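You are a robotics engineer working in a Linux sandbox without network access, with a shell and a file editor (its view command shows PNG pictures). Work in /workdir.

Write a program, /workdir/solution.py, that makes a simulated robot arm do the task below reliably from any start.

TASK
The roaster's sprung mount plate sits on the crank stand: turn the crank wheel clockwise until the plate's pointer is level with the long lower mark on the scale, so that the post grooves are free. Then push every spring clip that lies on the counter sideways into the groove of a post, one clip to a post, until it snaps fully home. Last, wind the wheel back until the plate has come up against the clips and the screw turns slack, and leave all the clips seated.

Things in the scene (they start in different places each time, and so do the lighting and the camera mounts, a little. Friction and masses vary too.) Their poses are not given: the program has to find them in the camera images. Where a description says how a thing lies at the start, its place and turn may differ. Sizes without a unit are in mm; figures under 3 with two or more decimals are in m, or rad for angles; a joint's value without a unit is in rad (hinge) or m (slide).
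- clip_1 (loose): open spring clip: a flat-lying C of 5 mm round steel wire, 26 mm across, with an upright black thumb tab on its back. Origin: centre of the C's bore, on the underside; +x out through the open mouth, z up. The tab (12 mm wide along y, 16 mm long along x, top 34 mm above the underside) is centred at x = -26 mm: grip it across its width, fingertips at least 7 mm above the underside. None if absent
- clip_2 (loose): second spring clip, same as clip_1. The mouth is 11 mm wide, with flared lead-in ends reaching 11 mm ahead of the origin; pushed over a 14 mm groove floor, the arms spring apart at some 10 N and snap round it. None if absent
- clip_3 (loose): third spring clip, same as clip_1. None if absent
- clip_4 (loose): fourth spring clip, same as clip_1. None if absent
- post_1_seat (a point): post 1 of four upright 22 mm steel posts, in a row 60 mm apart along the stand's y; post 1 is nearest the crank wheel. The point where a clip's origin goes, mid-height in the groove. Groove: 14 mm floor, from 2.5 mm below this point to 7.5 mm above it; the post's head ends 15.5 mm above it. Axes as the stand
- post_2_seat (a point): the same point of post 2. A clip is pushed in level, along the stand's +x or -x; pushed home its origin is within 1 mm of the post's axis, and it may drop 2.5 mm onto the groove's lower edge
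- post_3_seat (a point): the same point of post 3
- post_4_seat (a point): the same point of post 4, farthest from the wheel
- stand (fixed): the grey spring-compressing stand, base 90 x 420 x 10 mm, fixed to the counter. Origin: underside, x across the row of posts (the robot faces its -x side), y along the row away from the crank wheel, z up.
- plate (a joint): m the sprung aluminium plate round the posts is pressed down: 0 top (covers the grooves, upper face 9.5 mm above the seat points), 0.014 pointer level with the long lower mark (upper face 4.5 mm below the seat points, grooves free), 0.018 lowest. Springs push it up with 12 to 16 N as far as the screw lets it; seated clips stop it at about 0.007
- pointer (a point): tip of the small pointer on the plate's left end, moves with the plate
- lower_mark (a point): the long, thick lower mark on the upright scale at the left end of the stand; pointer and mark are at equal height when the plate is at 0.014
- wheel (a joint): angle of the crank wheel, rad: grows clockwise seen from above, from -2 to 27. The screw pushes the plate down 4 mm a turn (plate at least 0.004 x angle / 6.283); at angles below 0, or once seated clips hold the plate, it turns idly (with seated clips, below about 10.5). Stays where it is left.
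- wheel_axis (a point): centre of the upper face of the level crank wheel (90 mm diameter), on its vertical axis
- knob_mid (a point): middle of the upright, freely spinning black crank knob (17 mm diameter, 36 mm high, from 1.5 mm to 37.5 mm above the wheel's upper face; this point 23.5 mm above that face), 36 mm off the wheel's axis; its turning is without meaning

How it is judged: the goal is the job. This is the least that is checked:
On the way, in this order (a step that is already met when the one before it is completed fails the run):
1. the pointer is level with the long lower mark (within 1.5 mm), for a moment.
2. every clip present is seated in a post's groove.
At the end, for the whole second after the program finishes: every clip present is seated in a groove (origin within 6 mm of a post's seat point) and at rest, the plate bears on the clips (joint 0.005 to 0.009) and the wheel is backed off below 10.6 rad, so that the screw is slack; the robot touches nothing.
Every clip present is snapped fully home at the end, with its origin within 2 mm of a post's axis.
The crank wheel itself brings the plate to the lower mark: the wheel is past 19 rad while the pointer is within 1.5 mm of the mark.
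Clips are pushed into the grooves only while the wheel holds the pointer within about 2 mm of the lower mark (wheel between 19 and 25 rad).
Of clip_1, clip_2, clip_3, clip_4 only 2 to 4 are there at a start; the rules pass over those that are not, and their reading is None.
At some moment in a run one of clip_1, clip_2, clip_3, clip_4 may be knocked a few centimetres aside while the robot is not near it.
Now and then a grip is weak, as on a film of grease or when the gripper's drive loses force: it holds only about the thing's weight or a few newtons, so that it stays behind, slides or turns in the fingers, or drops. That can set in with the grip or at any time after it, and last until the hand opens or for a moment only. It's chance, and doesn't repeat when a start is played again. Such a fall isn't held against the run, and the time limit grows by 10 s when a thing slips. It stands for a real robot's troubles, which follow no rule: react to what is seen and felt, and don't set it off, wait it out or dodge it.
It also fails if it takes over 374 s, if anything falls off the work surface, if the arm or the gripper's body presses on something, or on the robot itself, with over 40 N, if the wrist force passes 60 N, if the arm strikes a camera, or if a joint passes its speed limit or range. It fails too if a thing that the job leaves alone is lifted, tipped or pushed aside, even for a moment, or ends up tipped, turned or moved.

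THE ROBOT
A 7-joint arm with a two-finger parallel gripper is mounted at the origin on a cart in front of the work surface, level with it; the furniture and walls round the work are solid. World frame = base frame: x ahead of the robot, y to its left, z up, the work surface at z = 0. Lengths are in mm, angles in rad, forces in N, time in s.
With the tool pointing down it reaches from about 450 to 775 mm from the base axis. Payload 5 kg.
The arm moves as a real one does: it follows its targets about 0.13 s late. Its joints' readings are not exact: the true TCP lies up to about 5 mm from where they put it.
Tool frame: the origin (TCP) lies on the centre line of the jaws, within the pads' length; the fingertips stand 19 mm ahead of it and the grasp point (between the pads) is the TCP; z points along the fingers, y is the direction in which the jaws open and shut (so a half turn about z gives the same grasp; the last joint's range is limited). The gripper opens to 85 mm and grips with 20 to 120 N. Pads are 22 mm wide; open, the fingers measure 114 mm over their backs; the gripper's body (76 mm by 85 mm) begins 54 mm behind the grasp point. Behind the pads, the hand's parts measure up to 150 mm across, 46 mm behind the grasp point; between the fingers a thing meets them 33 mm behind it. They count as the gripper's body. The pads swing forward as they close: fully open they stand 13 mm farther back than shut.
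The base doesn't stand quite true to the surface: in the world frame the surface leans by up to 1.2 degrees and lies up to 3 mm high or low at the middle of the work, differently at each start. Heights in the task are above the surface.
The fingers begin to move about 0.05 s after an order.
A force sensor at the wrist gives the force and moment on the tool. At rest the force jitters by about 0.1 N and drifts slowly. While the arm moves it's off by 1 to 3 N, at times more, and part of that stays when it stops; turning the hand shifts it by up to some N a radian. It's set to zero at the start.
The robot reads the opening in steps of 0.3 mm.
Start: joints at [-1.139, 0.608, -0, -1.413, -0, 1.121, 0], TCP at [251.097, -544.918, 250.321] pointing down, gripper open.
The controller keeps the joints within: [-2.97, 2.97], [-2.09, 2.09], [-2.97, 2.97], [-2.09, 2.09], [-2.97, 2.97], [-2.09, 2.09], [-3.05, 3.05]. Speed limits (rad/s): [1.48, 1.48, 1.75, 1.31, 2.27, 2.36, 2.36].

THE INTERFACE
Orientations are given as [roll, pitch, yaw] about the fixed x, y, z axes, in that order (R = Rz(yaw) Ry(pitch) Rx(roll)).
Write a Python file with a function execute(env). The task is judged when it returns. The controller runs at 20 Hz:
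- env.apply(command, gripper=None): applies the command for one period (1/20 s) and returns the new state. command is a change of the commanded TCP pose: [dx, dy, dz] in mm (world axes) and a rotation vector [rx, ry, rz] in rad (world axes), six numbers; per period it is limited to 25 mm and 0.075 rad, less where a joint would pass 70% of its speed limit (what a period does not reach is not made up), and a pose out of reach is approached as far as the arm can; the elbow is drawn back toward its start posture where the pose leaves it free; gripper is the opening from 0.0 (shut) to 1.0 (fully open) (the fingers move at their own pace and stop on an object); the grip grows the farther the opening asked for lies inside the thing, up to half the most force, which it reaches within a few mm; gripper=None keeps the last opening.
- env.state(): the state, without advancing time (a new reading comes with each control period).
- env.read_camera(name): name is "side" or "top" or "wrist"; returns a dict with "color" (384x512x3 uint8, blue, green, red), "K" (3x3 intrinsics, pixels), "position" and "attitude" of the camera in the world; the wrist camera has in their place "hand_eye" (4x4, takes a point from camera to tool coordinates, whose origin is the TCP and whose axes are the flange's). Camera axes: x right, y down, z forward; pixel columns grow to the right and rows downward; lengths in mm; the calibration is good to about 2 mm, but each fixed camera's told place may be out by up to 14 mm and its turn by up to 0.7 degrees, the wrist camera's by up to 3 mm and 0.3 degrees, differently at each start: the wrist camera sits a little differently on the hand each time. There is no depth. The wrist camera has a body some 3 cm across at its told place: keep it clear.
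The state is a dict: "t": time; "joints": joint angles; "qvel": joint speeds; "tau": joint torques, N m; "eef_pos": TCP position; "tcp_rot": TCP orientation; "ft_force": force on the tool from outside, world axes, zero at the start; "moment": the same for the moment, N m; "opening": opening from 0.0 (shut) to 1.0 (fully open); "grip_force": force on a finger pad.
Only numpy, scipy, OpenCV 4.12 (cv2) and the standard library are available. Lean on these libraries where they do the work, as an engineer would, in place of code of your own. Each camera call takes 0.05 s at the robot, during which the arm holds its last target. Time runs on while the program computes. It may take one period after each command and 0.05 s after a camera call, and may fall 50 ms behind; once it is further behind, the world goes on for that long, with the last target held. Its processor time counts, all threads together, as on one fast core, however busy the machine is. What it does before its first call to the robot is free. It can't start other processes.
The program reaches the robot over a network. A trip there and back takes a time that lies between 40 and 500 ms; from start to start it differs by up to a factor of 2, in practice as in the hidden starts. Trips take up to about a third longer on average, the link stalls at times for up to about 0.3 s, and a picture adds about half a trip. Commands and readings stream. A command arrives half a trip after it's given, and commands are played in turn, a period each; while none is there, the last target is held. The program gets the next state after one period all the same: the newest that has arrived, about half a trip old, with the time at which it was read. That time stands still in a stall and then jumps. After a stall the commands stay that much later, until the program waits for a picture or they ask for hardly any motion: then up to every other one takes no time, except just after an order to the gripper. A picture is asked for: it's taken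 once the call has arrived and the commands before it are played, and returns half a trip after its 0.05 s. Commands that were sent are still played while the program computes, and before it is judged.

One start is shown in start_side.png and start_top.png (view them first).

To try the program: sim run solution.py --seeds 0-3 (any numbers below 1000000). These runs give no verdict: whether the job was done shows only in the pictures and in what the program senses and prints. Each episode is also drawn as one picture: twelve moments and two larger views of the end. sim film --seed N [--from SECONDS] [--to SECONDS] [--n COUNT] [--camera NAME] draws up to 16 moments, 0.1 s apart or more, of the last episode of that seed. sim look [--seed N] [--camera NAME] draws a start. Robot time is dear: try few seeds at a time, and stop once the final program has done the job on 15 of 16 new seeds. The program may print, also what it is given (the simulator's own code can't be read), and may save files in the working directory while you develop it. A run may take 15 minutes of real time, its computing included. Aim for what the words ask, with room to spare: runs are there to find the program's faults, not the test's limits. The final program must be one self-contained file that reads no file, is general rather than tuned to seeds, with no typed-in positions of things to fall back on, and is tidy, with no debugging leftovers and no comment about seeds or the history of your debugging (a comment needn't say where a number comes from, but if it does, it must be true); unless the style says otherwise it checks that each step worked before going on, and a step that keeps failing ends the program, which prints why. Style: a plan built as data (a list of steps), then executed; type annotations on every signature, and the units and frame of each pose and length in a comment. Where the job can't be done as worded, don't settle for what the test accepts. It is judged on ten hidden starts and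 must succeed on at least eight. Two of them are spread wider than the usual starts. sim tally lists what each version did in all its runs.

View /workdir/start_side.png

View /workdir/start_top.png

```bash
cd /workdir; ls -la; sim --help; sim run --help; sim look --help; sim film --help; nproc; python3 -c "import sys,scipy,numpy;print(sys.version,scipy.__version__,numpy.__version__)"; pip list 2>/dev/null
```

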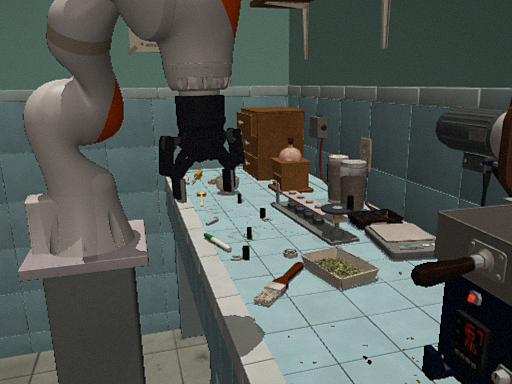

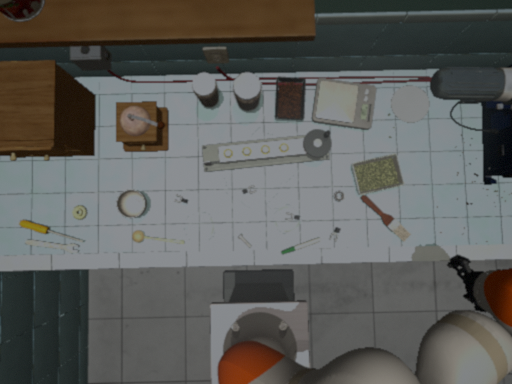

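```text
total 592
drwxr-xr-x  3 agent agent   4096 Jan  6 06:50 .
drwxr-xr-x 23 root  root    4096 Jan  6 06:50 ..
drwxr-xr-x  2 agent agent   4096 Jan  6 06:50 pics
-rw-r--r--  1 agent agent 357861 Jan  1  1970 start_side.png
-rw-r--r--  1 agent agent 230729 Jan  1  1970 start_top.png
usage: sim [-h] {run,look,film,tally} ...

positional arguments:
  {run,look,film,tally}

options:
  -h, --help            show this help message and exit
usage: sim run [-h] [--seeds SEEDS] [--film] program

positional arguments:
  program

options:
  -h, --help     show this help message and exit
  --seeds SEEDS
  --film
usage: sim look [-h] [--seed SEED] [--camera CAMERA]

options:
  -h, --help       show this help message and exit
  --seed SEED
  --camera CAMERA
usage: sim film [-h] [--seed SEED] [--from START] [--to STOP] [--n N]
                [--camera CAMERA]

options:
  -h, --help       show this help message and exit
  --seed SEED
  --from START
  --to STOP
  --n N
  --camera CAMERA
4
3.13.15 (main, Aug  5 2026, 12:25:43) [GCC 15.3.0] 1.16.1 2.3.5
```

```bash
cd /workdir; for s in 0 1 2 3 4 5; do sim look --seed $s --camera top; done; sim look --seed 0 --camera wrist; sim look --seed 0; ls -la pics; sim tally
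```

```text
picture: /workdir/pics/look_1.png
picture: /workdir/pics/look_2.png
picture: /workdir/pics/look_3.png
picture: /workdir/pics/look_4.png
picture: /workdir/pics/look_5.png
picture: /workdir/pics/look_6.png
picture: /workdir/pics/look_7.png
picture: /workdir/pics/look_8.png
total 1944
drwxr-xr-x 2 agent agent   4096 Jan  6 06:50 .
drwxr-xr-x 3 agent agent   4096 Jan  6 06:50 ..
-rw-r--r-- 1 agent agent 225461 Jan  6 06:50 look_1.png
-rw-r--r-- 1 agent agent 227475 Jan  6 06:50 look_2.png
-rw-r--r-- 1 agent agent 232890 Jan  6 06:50 look_3.png
-rw-r--r-- 1 agent agent 227143 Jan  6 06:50 look_4.png
-rw-r--r-- 1 agent agent 231050 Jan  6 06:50 look_5.png
-rw-r--r-- 1 agent agent 231565 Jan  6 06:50 look_6.png
-rw-r--r-- 1 agent agent 234746 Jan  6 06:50 look_7.png
-rw-r--r-- 1 agent agent 353538 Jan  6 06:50 look_8.png
no runs yet
```

```bash
cd /workdir; python3 -c "
import cv2,numpy as np
ims=[cv2.resize(cv2.imread(f'pics/look_{i}.png')[60:290,90:450],None,fx=2.4,fy=2.4,interpolation=cv2.INTER_CUBIC) for i in range(1,7)]
cv2.imwrite('m.png',np.vstack([np.hstack(ims[i:i+2]) for i in (0,2,4)]))"
```

View /workdir/m.png

View /workdir/pics/look_7.png

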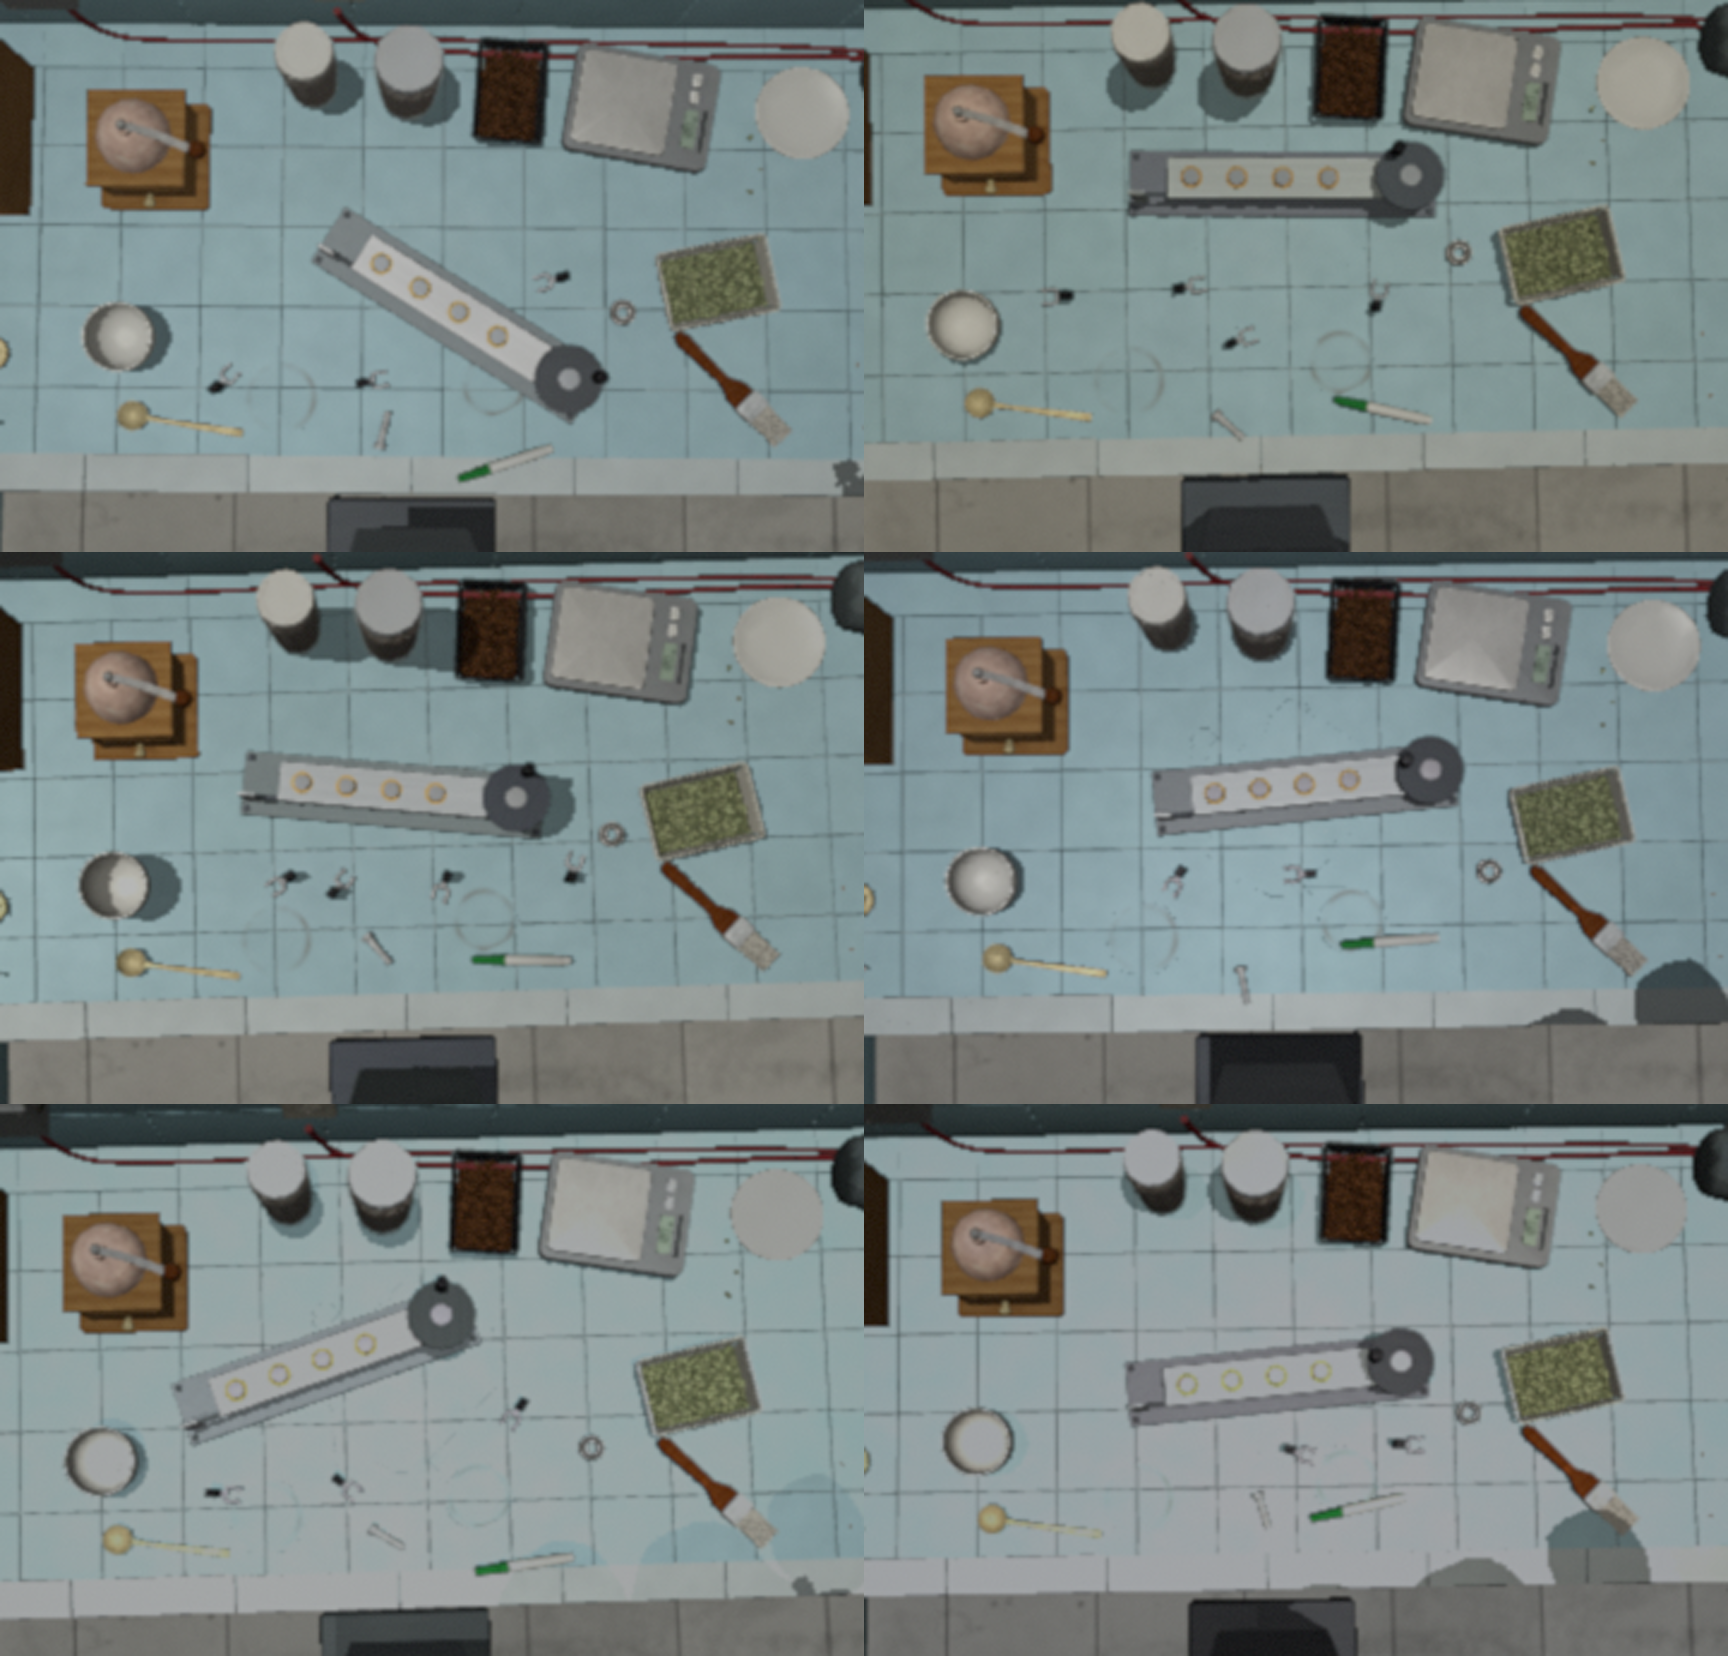

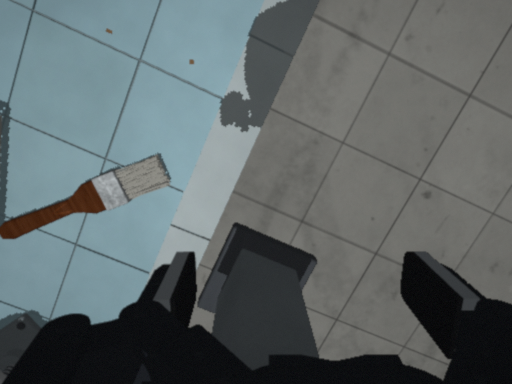

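```bash
cd /workdir; mkdir -p dev data; cat > dev/e0.py <<'E'
import numpy as np, pickle, time
def execute(env):
    np.set_printoptions(precision=4,suppress=True)
    print(env.state())
    for n in ('top','side','wrist'):
        c=env.read_camera(n); print(n,{k:v for k,v in c.items() if k!='color'}); print(env.state()['t'])
    for i in range(30):
        s=env.apply([0,0,3 if i<10 else 0,0,0,0],gripper=0.0); print(s['t'],s['eef_pos'],s['opening'],s['grip_force'],s['ft_force'])
E
sim run dev/e0.py --seeds 0
```

```text
seed 0: ran (4.78 s)
  peaks (forces smoothed over 0.04 s; joint_speed as a share of its limit): {'wrist_N': 0.83, 'joint_speed': 0.05}
  printed:
    {'t': 0.0, 'joints': array([-1.139 ,  0.6078,  0.    , -1.4132,  0.    ,  1.1206,  0.    ]), 'qvel': array([-0.004 , -0.0015, -0.0029,  0.0004,  0.0016,  0.0067,  0.0006]), 'tau': array([ -0.2349, -57.9108,  -0.6427,  23.9734,  -0.6561,  -0.0153,
             0.0061]), 'eef_pos': array([ 251.101 , -544.9217,  250.3236]), 'tcp_rot': array([-3.1416, -0.    , -1.139 ]), 'ft_force': array([0., 0., 0.]), 'moment': array([-0.0026, -0.0017, -0.004 ]), 'grip_force': 0.0, 'opening': 1.001592505854801}
    top {'K': array([[427.1744,   0.    , 256.3289],
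           [  0.    , 427.1744, 189.5758],
           [  0.    ,   0.    ,   1.    ]]), 'position': array([ 448.4844,   15.063 , 1410.8226]), 'attitude': array([-3.0873,  0.0102, -1.5738])}
    0.3833
    side {'K': array([[429.7648,   0.    , 257.2266],
           [  0.    , 429.7648, 195.2219],
           [  0.    ,   0.    ,   1.    ]]), 'position': array([  118.1868, -1219.9557,   379.839 ]), 'attitude': array([-1.7904,  0.0328, -0.3094])}
    1.0
    wrist {'K': array([[343.3222,   0.    , 252.8325],
           [  0.    , 343.3222, 192.8422],
           [  0.    ,   0.    ,   1.    ]]), 'hand_eye': array([[   0.0004,   -0.9632,   -0.2686,   67.857 ],
           [   1.    ,    0.0002,    0.0007,  -16.7575],
           [  -0.0007,   -0.2686,    0.9632, -123.3956],
           [   0.    ,    0.    ,    0.    ,    1.    ]])}
    1.5167
    1.5667 [ 251.1037 -544.9111  250.3179] 1.001592505854801 0.0 [ 0.049  -0.0908 -0.0163]
    1.6167 [ 251.0951 -544.9209  250.3217] 1.001592505854801 0.0 [-0.0142 -0.193  -0.0212]
    1.6417 [ 251.095  -544.9161  250.3225] 1.001592505854801 0.0 [ 0.1496 -0.1824  0.0331]
    1.6917 [ 251.0978 -544.9169  250.3213] 1.001592505854801 0.0 [ 0.0741 -0.0113 -0.1483]
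    1.7417 [ 251.0964 -544.9158  250.3163] 1.001592505854801 0.0 [-0.0023 -0.003   0.1654]
    1.875 [ 251.1065 -544.92    250.3283] 1.001592505854801 0.0 [-0.0911  0.0197  0.0217]
    1.9167 [ 251.0985 -544.9158  250.3184] 1.001592505854801 0.0 [ 0.1149 -0.0801  0.0376]
    1.9583 [ 251.0953 -544.8942  250.4463] 0.9946370023419204 0.0 [ 0.2505 -0.2061 -1.0489]
    2.0083 [ 251.0689 -544.8474  251.4801] 0.9216042154566744 0.0 [ 0.008   0.1524 -1.0484]
    2.0667 [ 251.0718 -544.874   253.801 ] 0.8311826697892272 0.0 [-0.1282 -0.2585 -1.0679]
    2.1167 [ 251.0801 -544.8915  256.2182] 0.7477166276346603 0.0 [-0.5898  0.0922 -0.4331]
    2.1667 [ 251.0868 -544.9048  258.913 ] 0.6642505854800936 0.0 [-0.3269  0.3363 -0.6933]
    2.1917 [ 251.0945 -544.9129  260.3409] 0.61903981264637 0.0 [-0.3556  0.0535 -0.4163]
    2.2333 [ 251.0948 -544.9223  262.7602] 0.5460070257611241 0.0 [-0.6063  0.4477 -0.2833]
    2.2833 [ 251.098  -544.9279  265.7176] 0.45558548009367683 0.0 [-0.105   0.758  -0.0367]
    2.325 [ 251.0965 -544.93    268.1909] 0.37559718969555034 0.0 [-0.0362  0.2604 -0.2438]
    2.3667 [ 251.0962 -544.9335  270.6832] 0.29908665105386417 0.0 [-0.5422 -0.0203 -0.9075]
    2.4167 [ 251.1039 -544.929   273.6726] 0.2051873536299766 0.0 [-0.1452  0.1757 -0.4543]
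    2.4667 [ 251.1149 -544.9528  276.5462] 0.11476580796252928 0.0 [-0.0549  0.356   0.6764]
    2.55 [ 251.1334 -544.9921  279.251 ] 0.003477751756440281 0.0 [-0.0823 -0.0507  0.2216]
    2.6 [ 251.1195 -544.9716  279.8392] 0.0 0.0 [-0.0012  0.0563  0.0456]
    2.6083 [ 251.1175 -544.9655  279.8963] 0.0 0.0 [ 0.2088  0.0296 -0.1033]
    2.6583 [ 251.1112 -544.9449  280.1258] 0.0 0.0 [ 0.1552  0.1355 -0.0915]
    2.7083 [ 251.1033 -544.9289  280.2278] 0.0 0.0 [ 0.0269  0.0689 -0.261 ]
    2.8167 [ 251.1025 -544.9235  280.3046] 0.0 0.0 [ 0.2169 -0.055  -0.4208]
    2.8667 [ 251.0977 -544.921   280.311 ] 0.0 0.0 [-0.0925  0.0064 -0.2918]
    2.875 [ 251.0953 -544.9182  280.3096] 0.0 0.0 [ 0.0642 -0.0065 -0.5144]
    2.9083 [ 251.0984 -544.919   280.3119] 0.0 0.0 [ 0.0732 -0.1371 -0.2699]
    2.9583 [ 251.0882 -544.9214  280.319 ] 0.0 0.0 [ 0.1229  0.1683 -0.4043]
    3.0083 [ 251.0948 -544.9177  280.3239] 0.0 0.0 [ 0.1303  0.0538 -0.1941]
seed 0 drawn, picture: /workdir/pics/film_1_0.png
1 run
```

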